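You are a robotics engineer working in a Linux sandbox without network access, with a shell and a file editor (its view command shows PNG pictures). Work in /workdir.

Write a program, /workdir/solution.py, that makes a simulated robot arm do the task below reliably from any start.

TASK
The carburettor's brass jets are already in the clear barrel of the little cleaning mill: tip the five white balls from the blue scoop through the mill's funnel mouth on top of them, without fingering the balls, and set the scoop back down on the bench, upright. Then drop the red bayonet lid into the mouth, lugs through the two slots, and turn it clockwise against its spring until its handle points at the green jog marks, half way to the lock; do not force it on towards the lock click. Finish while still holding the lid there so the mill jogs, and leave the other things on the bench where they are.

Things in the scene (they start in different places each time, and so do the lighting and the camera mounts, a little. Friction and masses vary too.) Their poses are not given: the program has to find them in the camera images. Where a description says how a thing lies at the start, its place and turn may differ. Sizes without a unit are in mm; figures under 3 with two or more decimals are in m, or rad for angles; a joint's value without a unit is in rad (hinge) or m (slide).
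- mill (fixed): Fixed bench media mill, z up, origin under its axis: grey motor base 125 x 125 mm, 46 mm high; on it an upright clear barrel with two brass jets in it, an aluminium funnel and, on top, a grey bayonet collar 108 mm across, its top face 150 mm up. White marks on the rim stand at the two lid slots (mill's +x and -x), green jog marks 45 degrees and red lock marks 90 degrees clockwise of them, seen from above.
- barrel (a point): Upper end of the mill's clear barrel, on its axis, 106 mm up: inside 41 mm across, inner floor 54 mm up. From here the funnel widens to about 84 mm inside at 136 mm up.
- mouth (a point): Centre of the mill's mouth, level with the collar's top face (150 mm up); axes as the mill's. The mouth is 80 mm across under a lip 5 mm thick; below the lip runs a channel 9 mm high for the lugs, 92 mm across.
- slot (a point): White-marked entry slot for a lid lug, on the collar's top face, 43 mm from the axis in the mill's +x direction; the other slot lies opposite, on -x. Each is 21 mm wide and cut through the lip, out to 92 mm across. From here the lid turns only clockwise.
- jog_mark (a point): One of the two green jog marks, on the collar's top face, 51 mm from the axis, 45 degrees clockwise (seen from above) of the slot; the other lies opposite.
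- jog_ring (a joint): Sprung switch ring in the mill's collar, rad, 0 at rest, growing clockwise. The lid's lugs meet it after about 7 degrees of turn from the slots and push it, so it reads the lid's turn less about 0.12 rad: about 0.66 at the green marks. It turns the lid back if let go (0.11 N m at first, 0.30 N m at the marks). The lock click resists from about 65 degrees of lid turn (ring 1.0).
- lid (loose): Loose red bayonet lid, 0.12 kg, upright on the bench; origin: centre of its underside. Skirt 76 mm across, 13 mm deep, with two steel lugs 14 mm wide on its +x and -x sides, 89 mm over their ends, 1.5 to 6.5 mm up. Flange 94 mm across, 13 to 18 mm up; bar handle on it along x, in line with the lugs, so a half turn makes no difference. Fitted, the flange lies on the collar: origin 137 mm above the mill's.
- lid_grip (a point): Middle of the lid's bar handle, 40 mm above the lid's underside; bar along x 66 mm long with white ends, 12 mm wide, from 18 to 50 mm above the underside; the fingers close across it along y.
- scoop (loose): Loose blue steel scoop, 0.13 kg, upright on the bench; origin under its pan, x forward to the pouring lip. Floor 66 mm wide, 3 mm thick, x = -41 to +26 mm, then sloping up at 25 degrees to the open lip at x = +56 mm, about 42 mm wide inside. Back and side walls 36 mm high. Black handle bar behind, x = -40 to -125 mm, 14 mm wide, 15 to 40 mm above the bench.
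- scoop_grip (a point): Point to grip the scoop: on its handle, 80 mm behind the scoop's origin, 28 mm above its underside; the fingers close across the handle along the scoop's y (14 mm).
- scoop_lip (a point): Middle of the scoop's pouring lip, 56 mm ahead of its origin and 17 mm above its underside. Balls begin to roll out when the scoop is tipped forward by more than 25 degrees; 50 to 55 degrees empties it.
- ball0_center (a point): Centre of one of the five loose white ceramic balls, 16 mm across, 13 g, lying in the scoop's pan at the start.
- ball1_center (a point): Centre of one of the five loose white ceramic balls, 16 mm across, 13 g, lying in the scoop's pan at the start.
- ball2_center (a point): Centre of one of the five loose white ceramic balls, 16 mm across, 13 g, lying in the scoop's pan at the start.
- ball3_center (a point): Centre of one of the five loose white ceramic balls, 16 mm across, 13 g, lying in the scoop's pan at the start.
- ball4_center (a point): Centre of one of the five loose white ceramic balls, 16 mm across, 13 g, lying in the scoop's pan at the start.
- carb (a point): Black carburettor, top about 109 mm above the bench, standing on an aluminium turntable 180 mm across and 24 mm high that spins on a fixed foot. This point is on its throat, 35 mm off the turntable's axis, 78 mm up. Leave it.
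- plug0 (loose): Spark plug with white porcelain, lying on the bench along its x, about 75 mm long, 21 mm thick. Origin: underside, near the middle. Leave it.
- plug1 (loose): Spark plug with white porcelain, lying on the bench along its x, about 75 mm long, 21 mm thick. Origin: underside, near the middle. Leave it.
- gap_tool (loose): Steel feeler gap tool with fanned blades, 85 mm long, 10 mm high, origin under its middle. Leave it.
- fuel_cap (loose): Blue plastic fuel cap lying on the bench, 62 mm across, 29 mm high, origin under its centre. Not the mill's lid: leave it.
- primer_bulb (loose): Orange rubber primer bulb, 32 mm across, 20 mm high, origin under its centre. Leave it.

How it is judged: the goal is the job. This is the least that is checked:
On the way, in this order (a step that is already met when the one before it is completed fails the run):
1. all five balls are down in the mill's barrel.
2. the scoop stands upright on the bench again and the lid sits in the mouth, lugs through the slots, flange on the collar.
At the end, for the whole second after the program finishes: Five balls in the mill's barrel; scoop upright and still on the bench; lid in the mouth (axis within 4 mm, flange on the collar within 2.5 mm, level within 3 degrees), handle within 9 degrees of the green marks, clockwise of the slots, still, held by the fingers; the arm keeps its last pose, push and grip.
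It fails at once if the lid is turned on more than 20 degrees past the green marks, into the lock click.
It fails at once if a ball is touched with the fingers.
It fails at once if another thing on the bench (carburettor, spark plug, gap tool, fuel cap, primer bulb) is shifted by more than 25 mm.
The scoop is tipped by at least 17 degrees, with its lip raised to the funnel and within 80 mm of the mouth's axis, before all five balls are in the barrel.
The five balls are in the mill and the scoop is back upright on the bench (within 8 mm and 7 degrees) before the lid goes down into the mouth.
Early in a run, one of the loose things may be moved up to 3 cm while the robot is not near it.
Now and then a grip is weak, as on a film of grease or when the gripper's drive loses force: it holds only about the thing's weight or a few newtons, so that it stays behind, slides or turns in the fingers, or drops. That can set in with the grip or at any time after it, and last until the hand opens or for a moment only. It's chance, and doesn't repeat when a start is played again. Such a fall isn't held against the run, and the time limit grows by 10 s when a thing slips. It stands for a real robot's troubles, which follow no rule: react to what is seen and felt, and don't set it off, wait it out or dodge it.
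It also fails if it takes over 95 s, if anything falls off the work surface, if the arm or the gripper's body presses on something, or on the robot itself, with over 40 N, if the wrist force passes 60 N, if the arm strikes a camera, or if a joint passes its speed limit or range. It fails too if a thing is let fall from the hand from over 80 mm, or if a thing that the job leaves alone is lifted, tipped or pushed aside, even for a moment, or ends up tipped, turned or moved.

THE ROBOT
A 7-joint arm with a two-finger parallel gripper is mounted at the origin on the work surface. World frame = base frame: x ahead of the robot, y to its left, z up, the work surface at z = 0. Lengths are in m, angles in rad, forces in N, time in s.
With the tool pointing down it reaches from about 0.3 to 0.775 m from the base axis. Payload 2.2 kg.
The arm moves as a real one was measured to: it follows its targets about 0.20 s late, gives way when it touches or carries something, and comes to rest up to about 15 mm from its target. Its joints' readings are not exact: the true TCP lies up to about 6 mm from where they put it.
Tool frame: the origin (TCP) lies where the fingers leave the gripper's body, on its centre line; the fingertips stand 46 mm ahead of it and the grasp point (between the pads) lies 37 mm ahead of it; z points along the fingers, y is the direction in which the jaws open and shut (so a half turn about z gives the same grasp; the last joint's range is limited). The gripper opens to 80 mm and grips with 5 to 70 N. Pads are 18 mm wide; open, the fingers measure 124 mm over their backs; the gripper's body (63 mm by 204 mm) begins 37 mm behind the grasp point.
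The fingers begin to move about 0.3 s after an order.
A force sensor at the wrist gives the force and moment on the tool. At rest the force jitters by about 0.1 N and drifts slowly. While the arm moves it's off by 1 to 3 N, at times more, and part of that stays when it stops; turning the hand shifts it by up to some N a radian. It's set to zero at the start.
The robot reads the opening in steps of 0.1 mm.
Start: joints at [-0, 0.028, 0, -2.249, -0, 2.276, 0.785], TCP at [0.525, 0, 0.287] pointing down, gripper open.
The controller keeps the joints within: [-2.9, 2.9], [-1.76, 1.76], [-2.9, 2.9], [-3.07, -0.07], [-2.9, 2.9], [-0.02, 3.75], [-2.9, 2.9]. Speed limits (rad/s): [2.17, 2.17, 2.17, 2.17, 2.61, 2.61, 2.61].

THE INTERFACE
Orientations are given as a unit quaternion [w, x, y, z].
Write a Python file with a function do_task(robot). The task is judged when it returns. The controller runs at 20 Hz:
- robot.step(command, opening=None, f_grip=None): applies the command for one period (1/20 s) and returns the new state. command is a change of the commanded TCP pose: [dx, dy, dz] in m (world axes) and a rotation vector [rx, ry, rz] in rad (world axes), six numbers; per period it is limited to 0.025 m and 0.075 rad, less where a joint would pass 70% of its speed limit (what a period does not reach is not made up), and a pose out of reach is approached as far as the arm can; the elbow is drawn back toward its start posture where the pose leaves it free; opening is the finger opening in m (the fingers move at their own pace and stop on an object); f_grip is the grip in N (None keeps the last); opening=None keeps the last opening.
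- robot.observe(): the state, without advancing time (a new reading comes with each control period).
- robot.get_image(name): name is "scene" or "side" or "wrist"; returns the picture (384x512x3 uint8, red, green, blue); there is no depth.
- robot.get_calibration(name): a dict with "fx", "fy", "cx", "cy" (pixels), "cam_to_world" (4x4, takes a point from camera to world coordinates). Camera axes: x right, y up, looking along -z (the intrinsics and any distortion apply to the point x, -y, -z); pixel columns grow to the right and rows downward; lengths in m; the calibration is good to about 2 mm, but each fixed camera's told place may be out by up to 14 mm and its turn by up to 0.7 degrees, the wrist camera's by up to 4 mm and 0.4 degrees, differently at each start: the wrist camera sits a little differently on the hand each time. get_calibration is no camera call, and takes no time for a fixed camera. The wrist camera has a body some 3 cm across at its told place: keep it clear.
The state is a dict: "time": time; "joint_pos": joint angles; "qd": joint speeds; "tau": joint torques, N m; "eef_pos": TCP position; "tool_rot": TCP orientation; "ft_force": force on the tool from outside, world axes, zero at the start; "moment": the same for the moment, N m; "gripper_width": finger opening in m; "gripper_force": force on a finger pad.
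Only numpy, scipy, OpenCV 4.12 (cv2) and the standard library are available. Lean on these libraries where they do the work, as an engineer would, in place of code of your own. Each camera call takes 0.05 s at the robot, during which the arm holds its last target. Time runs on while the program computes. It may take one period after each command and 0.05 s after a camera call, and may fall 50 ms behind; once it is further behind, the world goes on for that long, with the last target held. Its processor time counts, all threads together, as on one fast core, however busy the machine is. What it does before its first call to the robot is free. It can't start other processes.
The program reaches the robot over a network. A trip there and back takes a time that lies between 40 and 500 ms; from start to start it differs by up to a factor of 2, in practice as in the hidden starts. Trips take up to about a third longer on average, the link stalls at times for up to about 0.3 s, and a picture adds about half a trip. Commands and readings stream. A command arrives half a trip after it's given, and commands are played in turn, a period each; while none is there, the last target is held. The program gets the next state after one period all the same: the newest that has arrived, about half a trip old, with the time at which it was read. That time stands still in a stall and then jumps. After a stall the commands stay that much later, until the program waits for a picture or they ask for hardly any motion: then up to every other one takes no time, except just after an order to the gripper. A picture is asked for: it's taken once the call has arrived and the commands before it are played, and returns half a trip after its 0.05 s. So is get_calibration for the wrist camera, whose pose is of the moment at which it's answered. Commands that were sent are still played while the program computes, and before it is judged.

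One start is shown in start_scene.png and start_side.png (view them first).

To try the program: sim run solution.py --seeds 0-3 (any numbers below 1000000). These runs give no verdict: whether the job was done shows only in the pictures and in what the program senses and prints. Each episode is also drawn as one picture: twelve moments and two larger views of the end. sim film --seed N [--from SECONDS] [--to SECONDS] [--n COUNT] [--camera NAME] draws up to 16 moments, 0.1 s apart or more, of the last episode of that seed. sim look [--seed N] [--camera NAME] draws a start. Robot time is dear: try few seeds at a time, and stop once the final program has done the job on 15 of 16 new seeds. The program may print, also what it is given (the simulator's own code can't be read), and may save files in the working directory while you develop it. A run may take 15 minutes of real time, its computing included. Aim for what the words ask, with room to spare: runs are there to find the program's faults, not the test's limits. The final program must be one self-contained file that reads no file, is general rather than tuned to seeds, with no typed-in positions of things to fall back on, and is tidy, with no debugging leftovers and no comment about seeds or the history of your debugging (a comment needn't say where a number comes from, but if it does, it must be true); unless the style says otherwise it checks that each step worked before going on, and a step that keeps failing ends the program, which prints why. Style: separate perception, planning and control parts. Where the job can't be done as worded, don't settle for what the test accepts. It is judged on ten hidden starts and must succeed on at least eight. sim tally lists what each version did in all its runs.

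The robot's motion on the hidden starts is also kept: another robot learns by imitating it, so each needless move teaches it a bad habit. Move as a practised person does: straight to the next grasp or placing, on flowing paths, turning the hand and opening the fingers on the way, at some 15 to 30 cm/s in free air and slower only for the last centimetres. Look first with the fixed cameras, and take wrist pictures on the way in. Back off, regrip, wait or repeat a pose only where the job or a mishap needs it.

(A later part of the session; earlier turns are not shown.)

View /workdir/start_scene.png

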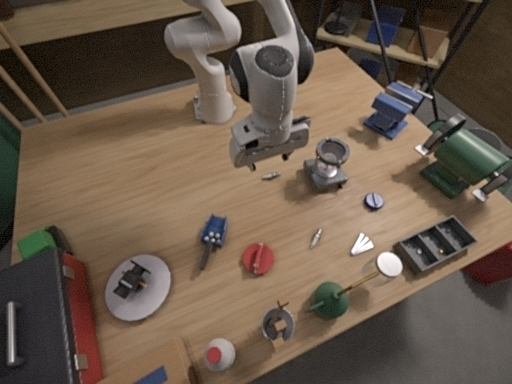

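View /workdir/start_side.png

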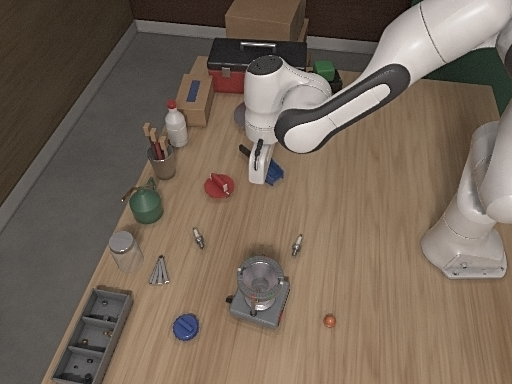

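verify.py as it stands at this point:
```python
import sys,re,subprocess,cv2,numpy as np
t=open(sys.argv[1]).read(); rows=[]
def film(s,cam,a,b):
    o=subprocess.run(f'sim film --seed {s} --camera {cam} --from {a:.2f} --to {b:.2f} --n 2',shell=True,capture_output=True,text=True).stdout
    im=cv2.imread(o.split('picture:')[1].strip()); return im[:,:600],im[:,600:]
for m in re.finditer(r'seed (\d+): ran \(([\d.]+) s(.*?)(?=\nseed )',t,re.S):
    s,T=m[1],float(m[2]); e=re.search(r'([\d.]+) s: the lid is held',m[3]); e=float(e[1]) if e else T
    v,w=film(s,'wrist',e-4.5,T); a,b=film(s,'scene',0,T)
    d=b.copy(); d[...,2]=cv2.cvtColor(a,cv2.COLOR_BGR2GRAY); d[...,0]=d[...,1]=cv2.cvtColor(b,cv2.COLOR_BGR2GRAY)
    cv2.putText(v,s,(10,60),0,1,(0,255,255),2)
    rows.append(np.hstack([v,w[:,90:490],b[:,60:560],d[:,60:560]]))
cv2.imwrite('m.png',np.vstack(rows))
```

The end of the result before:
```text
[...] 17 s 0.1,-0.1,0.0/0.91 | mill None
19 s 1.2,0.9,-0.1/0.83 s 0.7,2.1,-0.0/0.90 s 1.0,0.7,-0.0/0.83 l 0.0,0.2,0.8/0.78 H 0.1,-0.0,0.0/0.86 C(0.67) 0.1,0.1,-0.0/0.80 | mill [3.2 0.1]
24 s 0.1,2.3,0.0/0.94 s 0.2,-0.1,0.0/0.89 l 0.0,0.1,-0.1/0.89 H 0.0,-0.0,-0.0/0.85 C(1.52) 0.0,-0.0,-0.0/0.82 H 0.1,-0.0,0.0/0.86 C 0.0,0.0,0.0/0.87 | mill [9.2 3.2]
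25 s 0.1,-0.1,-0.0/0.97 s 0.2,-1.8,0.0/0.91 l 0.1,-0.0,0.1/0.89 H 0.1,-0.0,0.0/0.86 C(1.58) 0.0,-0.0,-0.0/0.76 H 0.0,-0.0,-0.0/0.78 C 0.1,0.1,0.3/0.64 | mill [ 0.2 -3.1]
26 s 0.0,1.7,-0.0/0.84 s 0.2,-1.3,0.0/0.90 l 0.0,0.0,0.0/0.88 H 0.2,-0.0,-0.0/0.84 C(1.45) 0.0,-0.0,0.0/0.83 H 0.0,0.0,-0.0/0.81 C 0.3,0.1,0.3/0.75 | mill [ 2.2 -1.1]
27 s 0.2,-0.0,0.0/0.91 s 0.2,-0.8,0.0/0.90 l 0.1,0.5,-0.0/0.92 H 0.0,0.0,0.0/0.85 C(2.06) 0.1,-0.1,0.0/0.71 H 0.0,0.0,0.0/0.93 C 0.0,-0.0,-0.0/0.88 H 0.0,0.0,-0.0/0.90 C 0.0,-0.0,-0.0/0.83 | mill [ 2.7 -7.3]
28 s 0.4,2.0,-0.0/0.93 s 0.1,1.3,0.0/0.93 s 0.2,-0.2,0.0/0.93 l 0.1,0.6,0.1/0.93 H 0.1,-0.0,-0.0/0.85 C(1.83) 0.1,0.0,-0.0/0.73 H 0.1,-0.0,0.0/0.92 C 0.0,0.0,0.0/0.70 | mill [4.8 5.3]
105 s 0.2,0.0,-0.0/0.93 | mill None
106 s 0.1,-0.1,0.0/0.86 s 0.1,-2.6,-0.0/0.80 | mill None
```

```bash
cd /workdir && python3 t22.py | sed -E 's/core\/wood [0-9.]+ core\/med [0-9.]+ top//g' | tr '\n' ';'; echo; cat part[0-4].py > solution.py; awk 'length>100' solution.py; md5sum solution.py; sim run solution.py --seeds 200-203 | tee final3.log && python3 verify.py final3.log
```

View /workdir/m.png

```text
0 1  1.04 | 0  0.10 |;1 1  1.11 | 0  0.03 |;2 1  1.53 | 0  0.18 |;3 1  1.16 | 0  0.18 |;4 1  1.02 | 0  0.04 |;5 1  1.20 | 0  0.04 |;6 1  1.14 | 0  0.08 |;7 1  0.65 | 0  0.09 |;8 1  1.21 | 0  0.12 |;9 1  0.99 | 0  0.09 |;11 1  0.97 | 0  0.11 |;12 1  1.55 | 0  0.10 |;13 1  1.11 | 0  0.03 |;14 1  0.98 | 0  0.02 |;15 1  1.04 | 1  1.04 | 0  0.09 |;16 1  1.19 | 1  1.17 | 0  0.09 |;17 1  1.00 |;19 1  1.20 | 0  0.04 | 0  0.04 |;24 1  0.98 | 0  0.10 |;25 1  1.16 | 0  0.12 |;26 1  1.59 | 0  0.04 |;27 1  1.20 | 0  0.02 |;28 1  0.99 | 1  1.21 | 0  0.21 |;105 1  0.95 |;106 1  0.80 | 0  0.06 |;
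c66710b7ea1dcd995c44f1b338e49079  solution.py
seed 200: ran (30.98 s, 0.53 s of it while the program computed)
  peaks (forces smoothed over 0.04 s; joint_speed as a share of its limit): {'wrist_N': 7.71, 'joint_speed': 0.52}
  printed:
     18.2 s: the scoop is empty and back on the bench
     29.6 s: the lid is held at the green marks
seed 201: ran (28.74 s, 0.62 s of it while the program computed)
  peaks (forces smoothed over 0.04 s; joint_speed as a share of its limit): {'wrist_N': 8.2, 'joint_speed': 0.52}
  printed:
     16.2 s: the scoop is empty and back on the bench
     27.3 s: the lid is held at the green marks
seed 202: ran (28.77 s, 0.38 s of it while the program computed)
  peaks (forces smoothed over 0.04 s; joint_speed as a share of its limit): {'wrist_N': 11.51, 'joint_speed': 0.51}
  printed:
     16.3 s: the scoop is empty and back on the bench
     27.4 s: the lid is held at the green marks
seed 203: ran (29.87 s, 0.73 s of it while the program computed)
  peaks (forces smoothed over 0.04 s; joint_speed as a share of its limit): {'wrist_N': 8.47, 'joint_speed': 0.52}
  printed:
     17.6 s: the scoop is empty and back on the bench
     28.5 s: the lid is held at the green marks
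seed 200 drawn, picture: /workdir/pics/film_70_200.png
seed 201 drawn, picture: /workdir/pics/film_70_201.png
seed 202 drawn, picture: /workdir/pics/film_70_202.png
seed 203 drawn, picture: /workdir/pics/film_70_203.png
4 run
```

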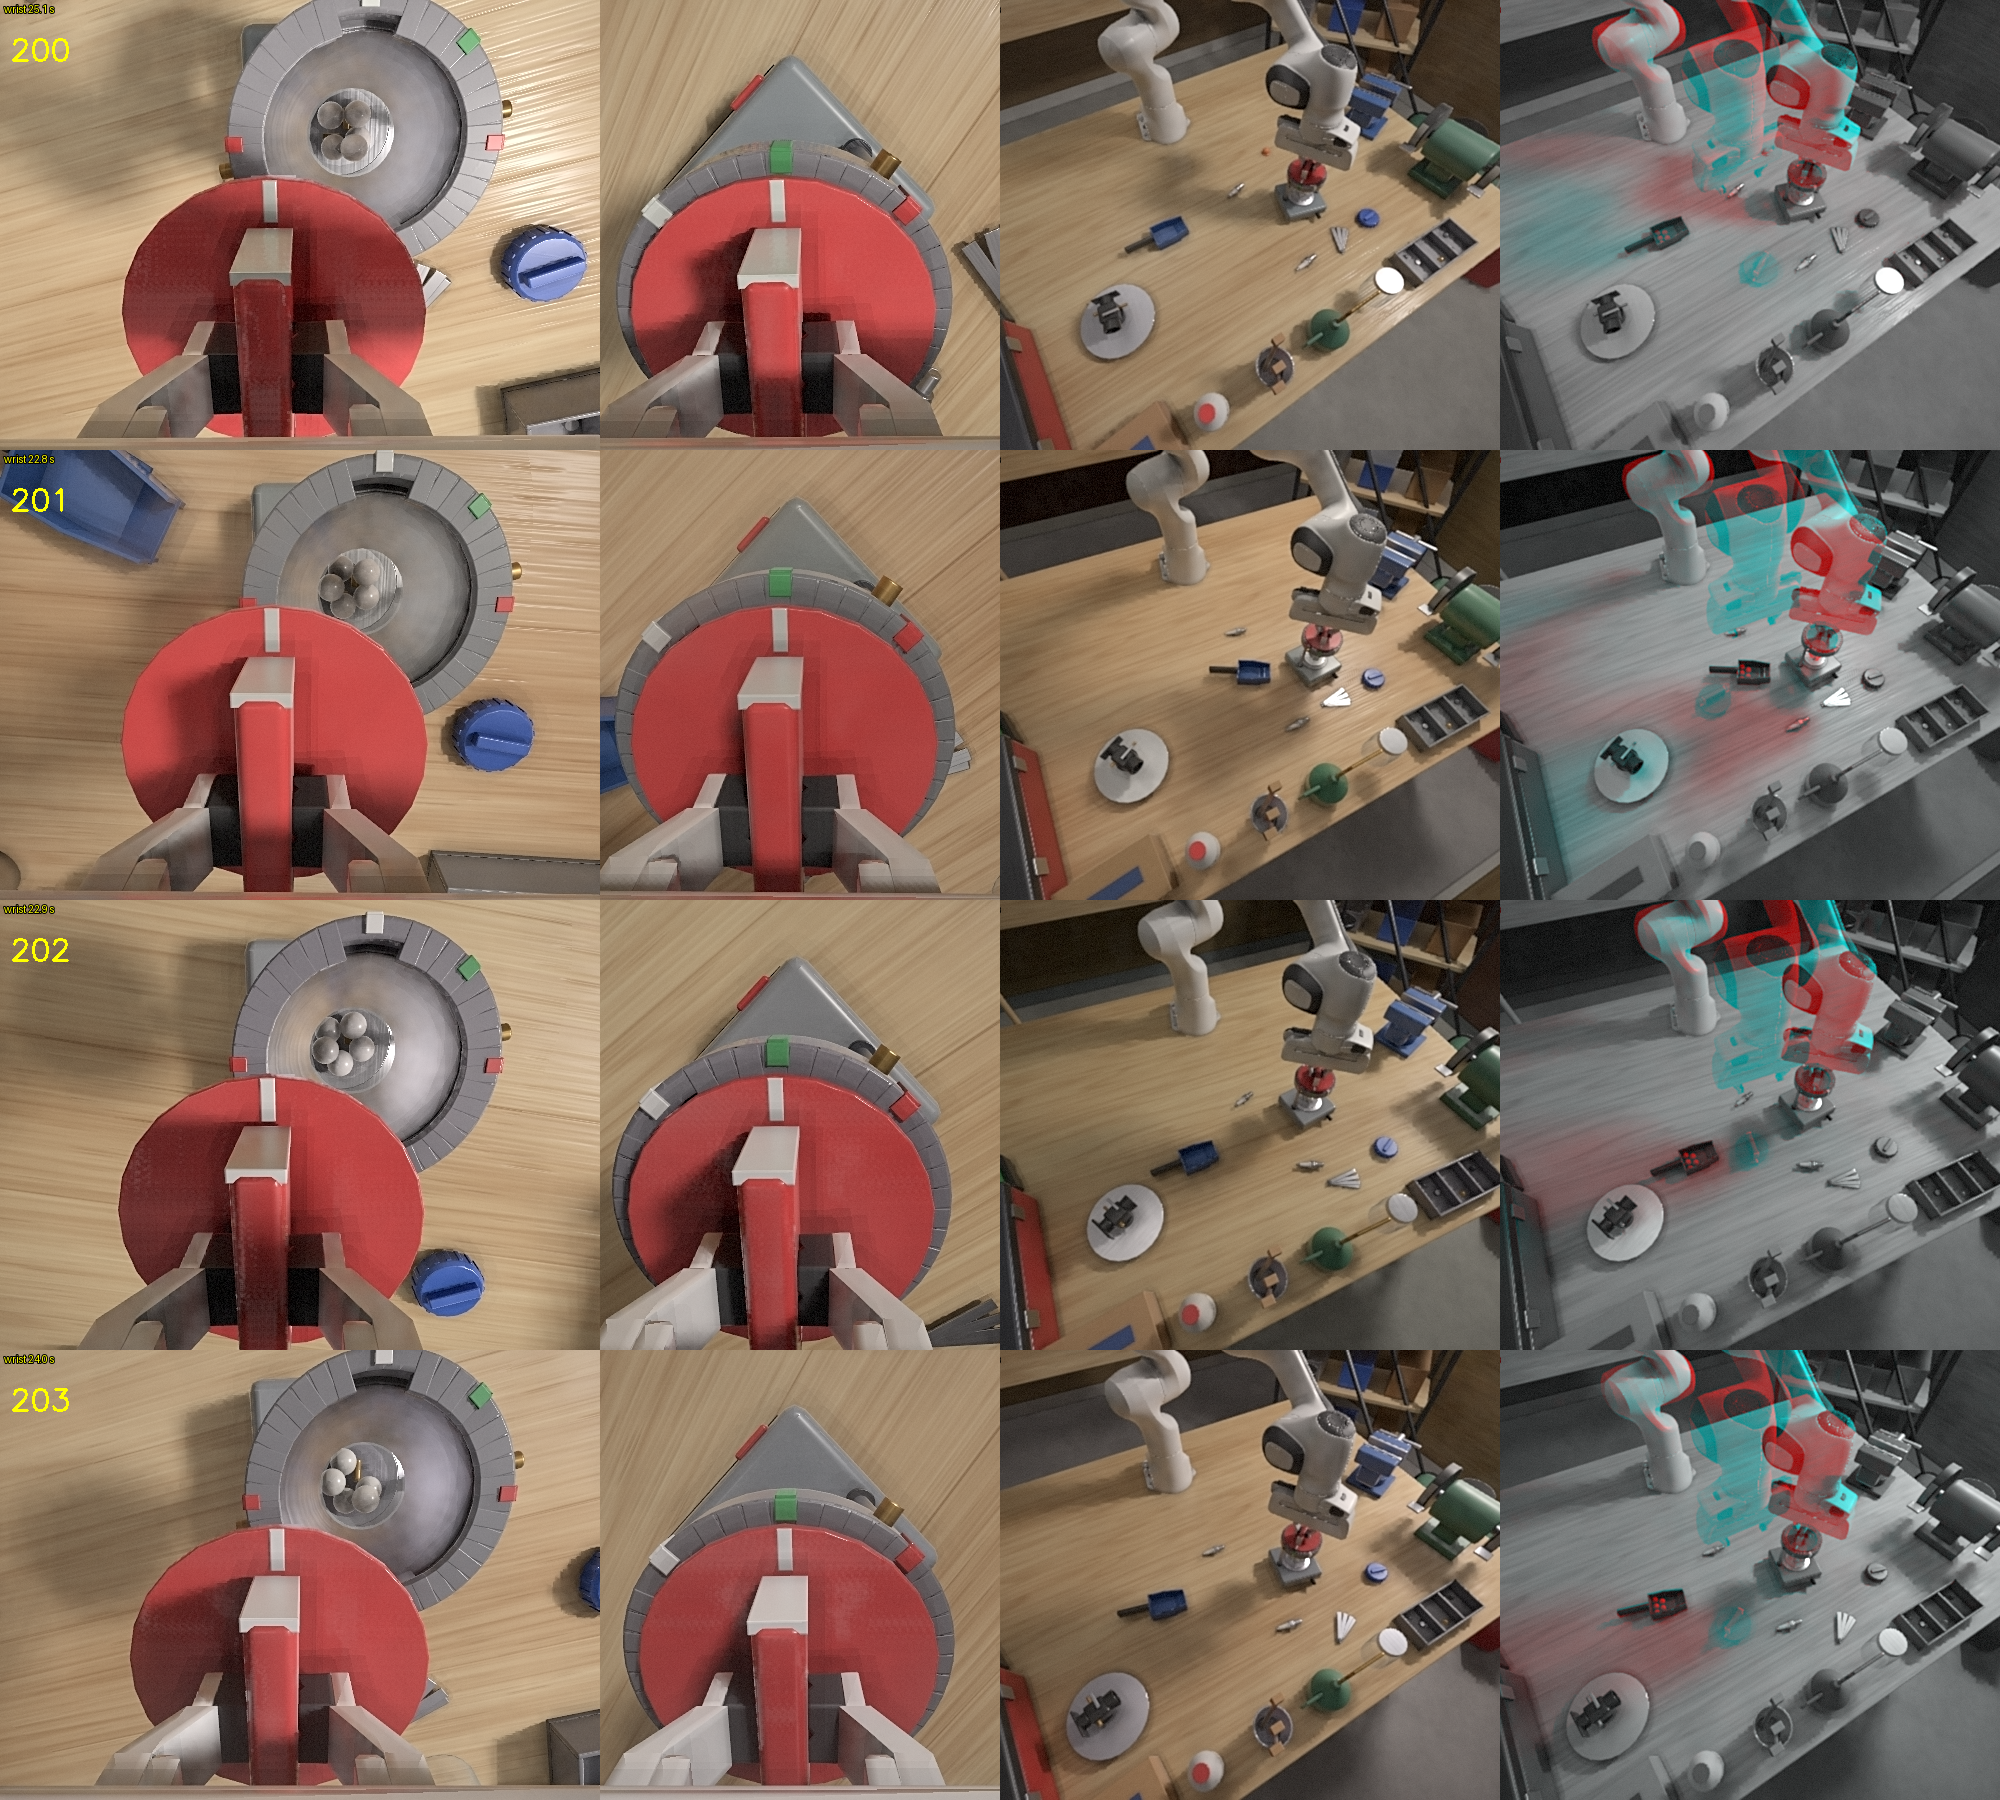

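```bash
cd /workdir && sim run solution.py --seeds 204-207 | tee final4.log && python3 verify.py final4.log
```

View /workdir/m.png

```text
seed 204: ran (30.71 s, 0.78 s of it while the program computed)
  peaks (forces smoothed over 0.04 s; joint_speed as a share of its limit): {'wrist_N': 9.43, 'joint_speed': 0.51}
  printed:
     18.7 s: the scoop is empty and back on the bench
     29.4 s: the lid is held at the green marks
seed 205: ran (27.52 s, 0.44 s of it while the program computed)
  peaks (forces smoothed over 0.04 s; joint_speed as a share of its limit): {'wrist_N': 9.88, 'joint_speed': 0.49}
  printed:
     15.2 s: the scoop is empty and back on the bench
     26.2 s: the lid is held at the green marks
seed 206: ran (30.67 s, 0.58 s of it while the program computed)
  peaks (forces smoothed over 0.04 s; joint_speed as a share of its limit): {'wrist_N': 7.28, 'joint_speed': 0.52}
  printed:
     17.2 s: the scoop is empty and back on the bench
     29.3 s: the lid is held at the green marks
seed 207: ran (32.69 s, 0.44 s of it while the program computed)
  peaks (forces smoothed over 0.04 s; joint_speed as a share of its limit): {'wrist_N': 7.25, 'joint_speed': 0.52}
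  printed:
      6.1 s: the grip is weak; gripping again
     19.5 s: the scoop is empty and back on the bench
     31.3 s: the lid is held at the green marks
seed 204 drawn, picture: /workdir/pics/film_74_204.png
seed 205 drawn, picture: /workdir/pics/film_74_205.png
seed 206 drawn, picture: /workdir/pics/film_74_206.png
seed 207 drawn, picture: /workdir/pics/film_74_207.png
4 run
```

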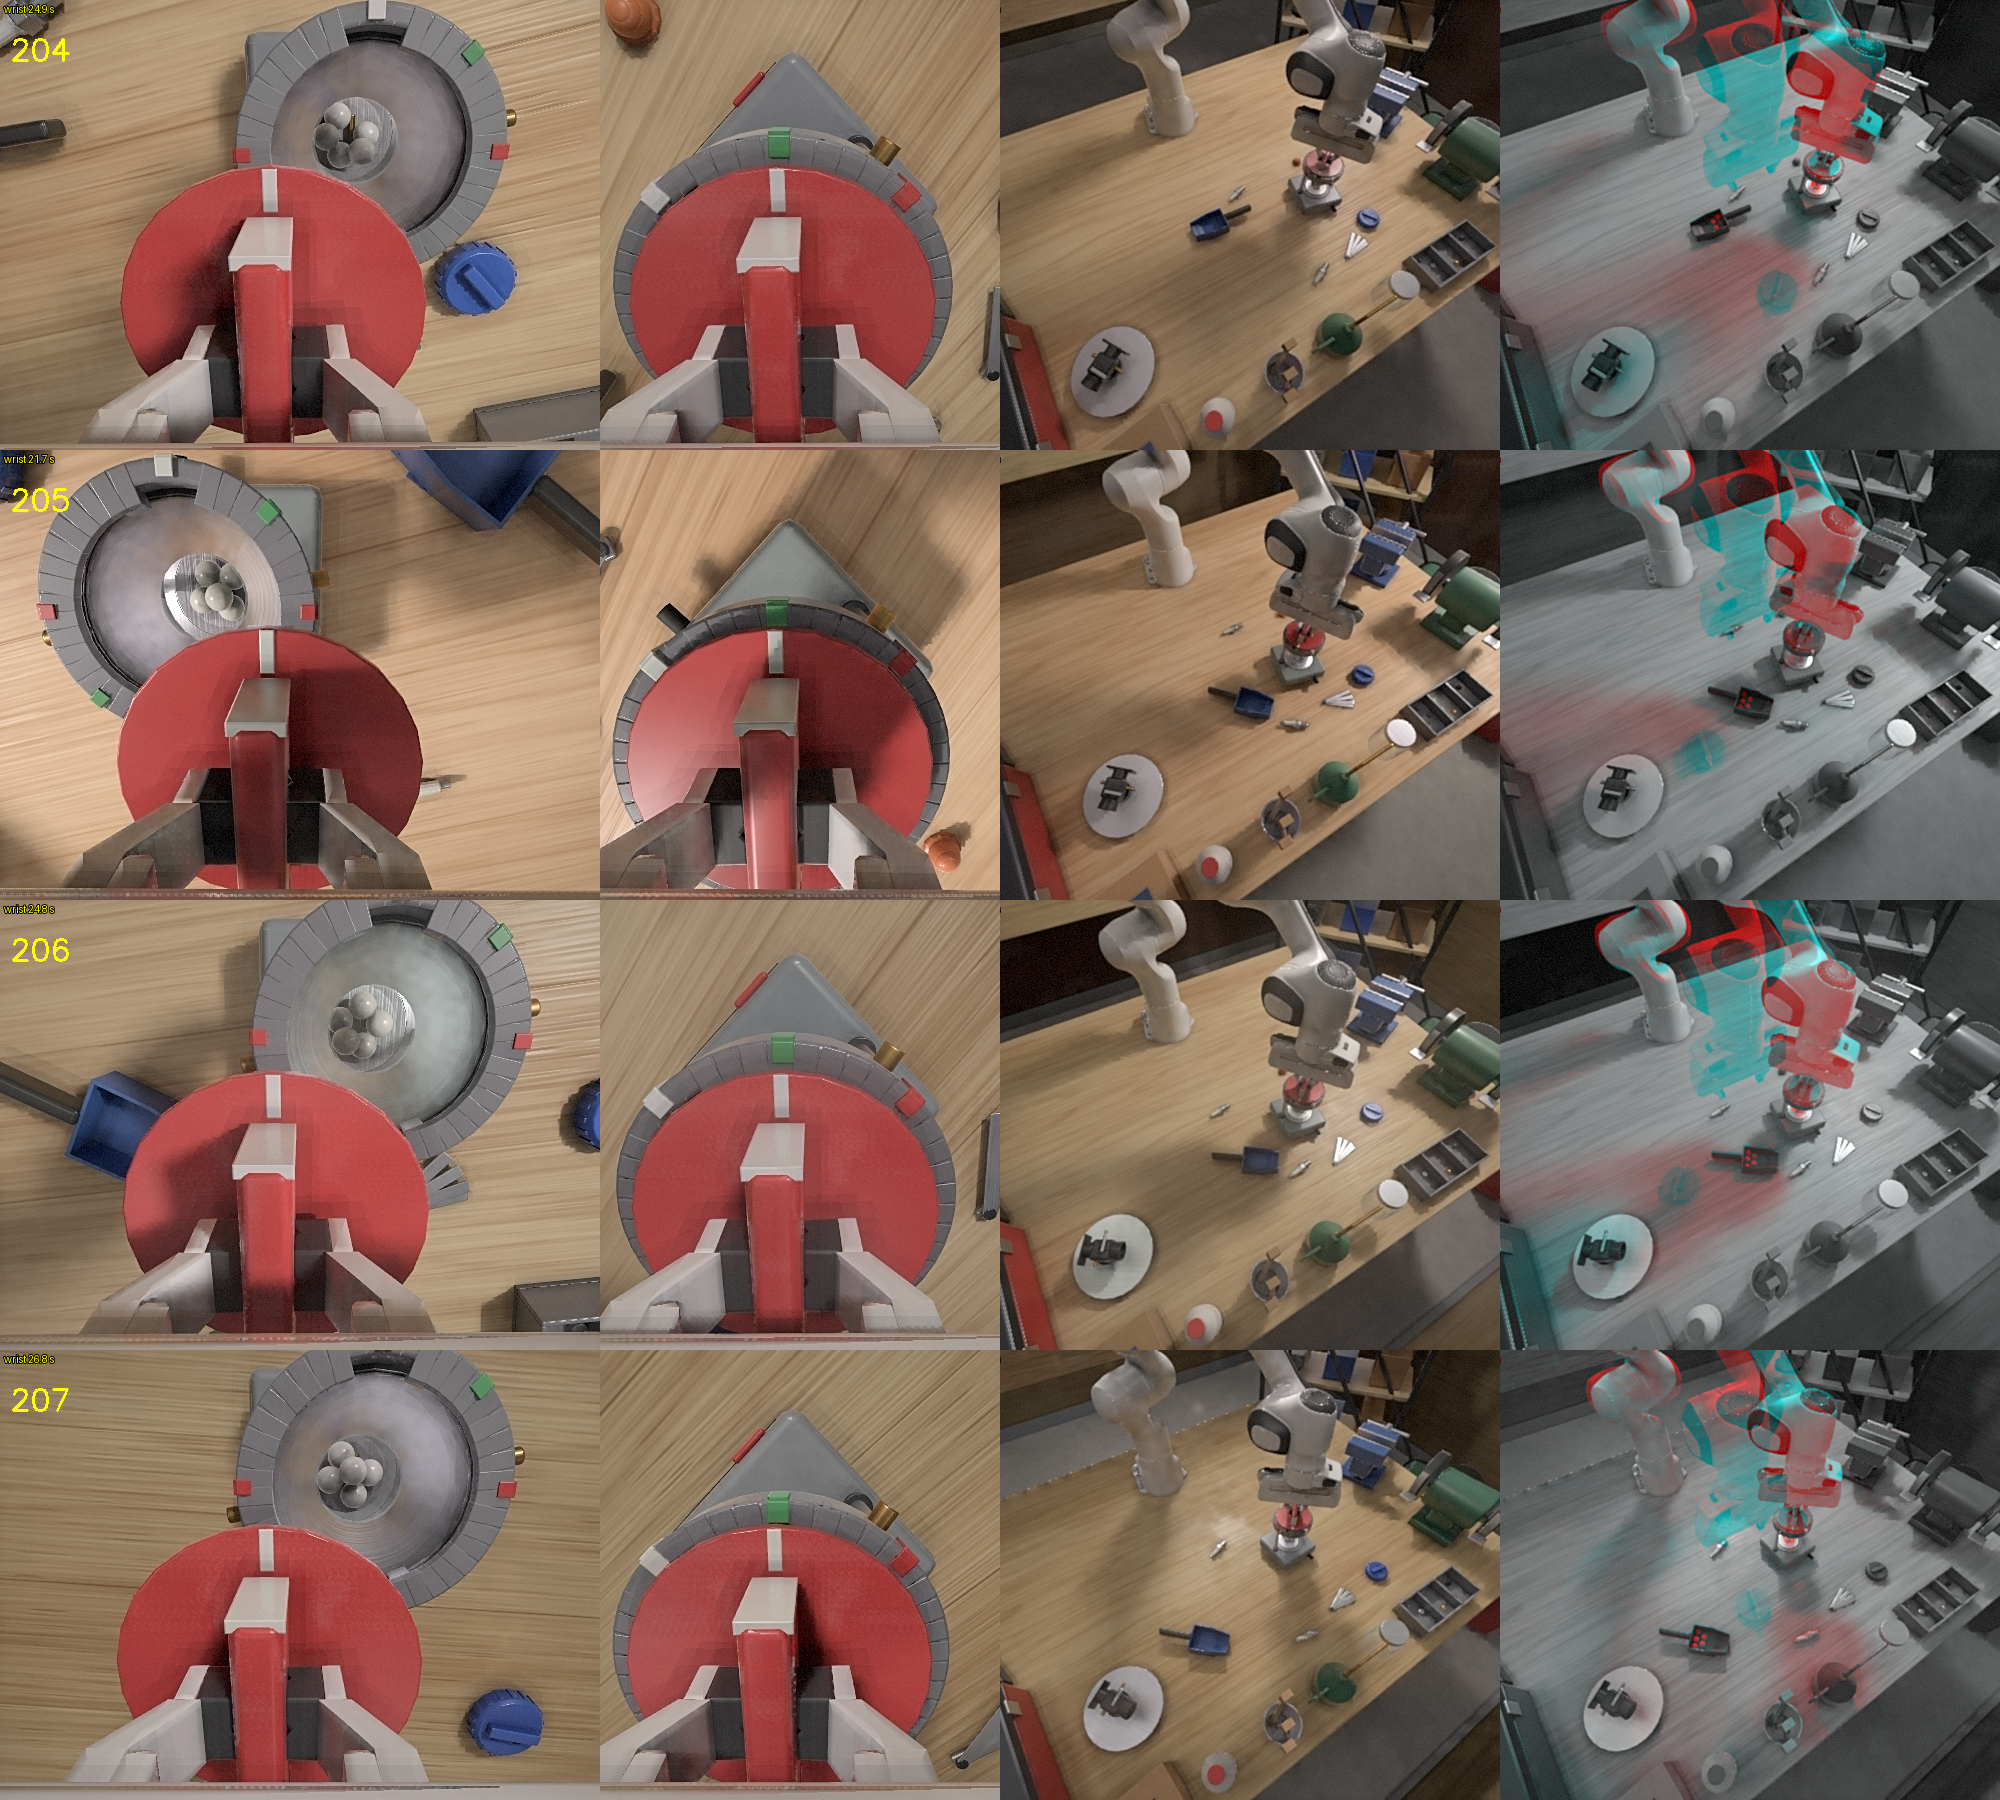

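```bash
cd /workdir && sim run solution.py --seeds 208-211 | tee final5.log && python3 verify.py final5.log
```

View /workdir/m.png

```text
seed 208: ran (34.37 s, 0.51 s of it while the program computed)
  peaks (forces smoothed over 0.04 s; joint_speed as a share of its limit): {'wrist_N': 13.42, 'joint_speed': 0.48}
  printed:
     16.2 s: the scoop is empty and back on the bench
     25.9 s: the lid caught on the rim
     33.0 s: the lid is held at the green marks
seed 209: ran (35.13 s, 0.46 s of it while the program computed)
  peaks (forces smoothed over 0.04 s; joint_speed as a share of its limit): {'wrist_N': 7.88, 'joint_speed': 0.49}
  printed:
      7.6 s: emptying the scoop: the scoop is not held firmly
     22.9 s: the scoop is empty and back on the bench
     33.8 s: the lid is held at the green marks
seed 210: ran (31.15 s, 0.36 s of it while the program computed)
  peaks (forces smoothed over 0.04 s; joint_speed as a share of its limit): {'wrist_N': 9.06, 'joint_speed': 0.5}
  printed:
     18.7 s: the scoop is empty and back on the bench
     29.8 s: the lid is held at the green marks
seed 211: ran (31.02 s, 0.39 s of it while the program computed)
  peaks (forces smoothed over 0.04 s; joint_speed as a share of its limit): {'wrist_N': 7.0, 'joint_speed': 0.53}
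  printed:
     18.3 s: the scoop is empty and back on the bench
     29.6 s: the lid is held at the green marks
seed 208 drawn, picture: /workdir/pics/film_78_208.png
seed 209 drawn, picture: /workdir/pics/film_78_209.png
seed 210 drawn, picture: /workdir/pics/film_78_210.png
seed 211 drawn, picture: /workdir/pics/film_78_211.png
4 run
```

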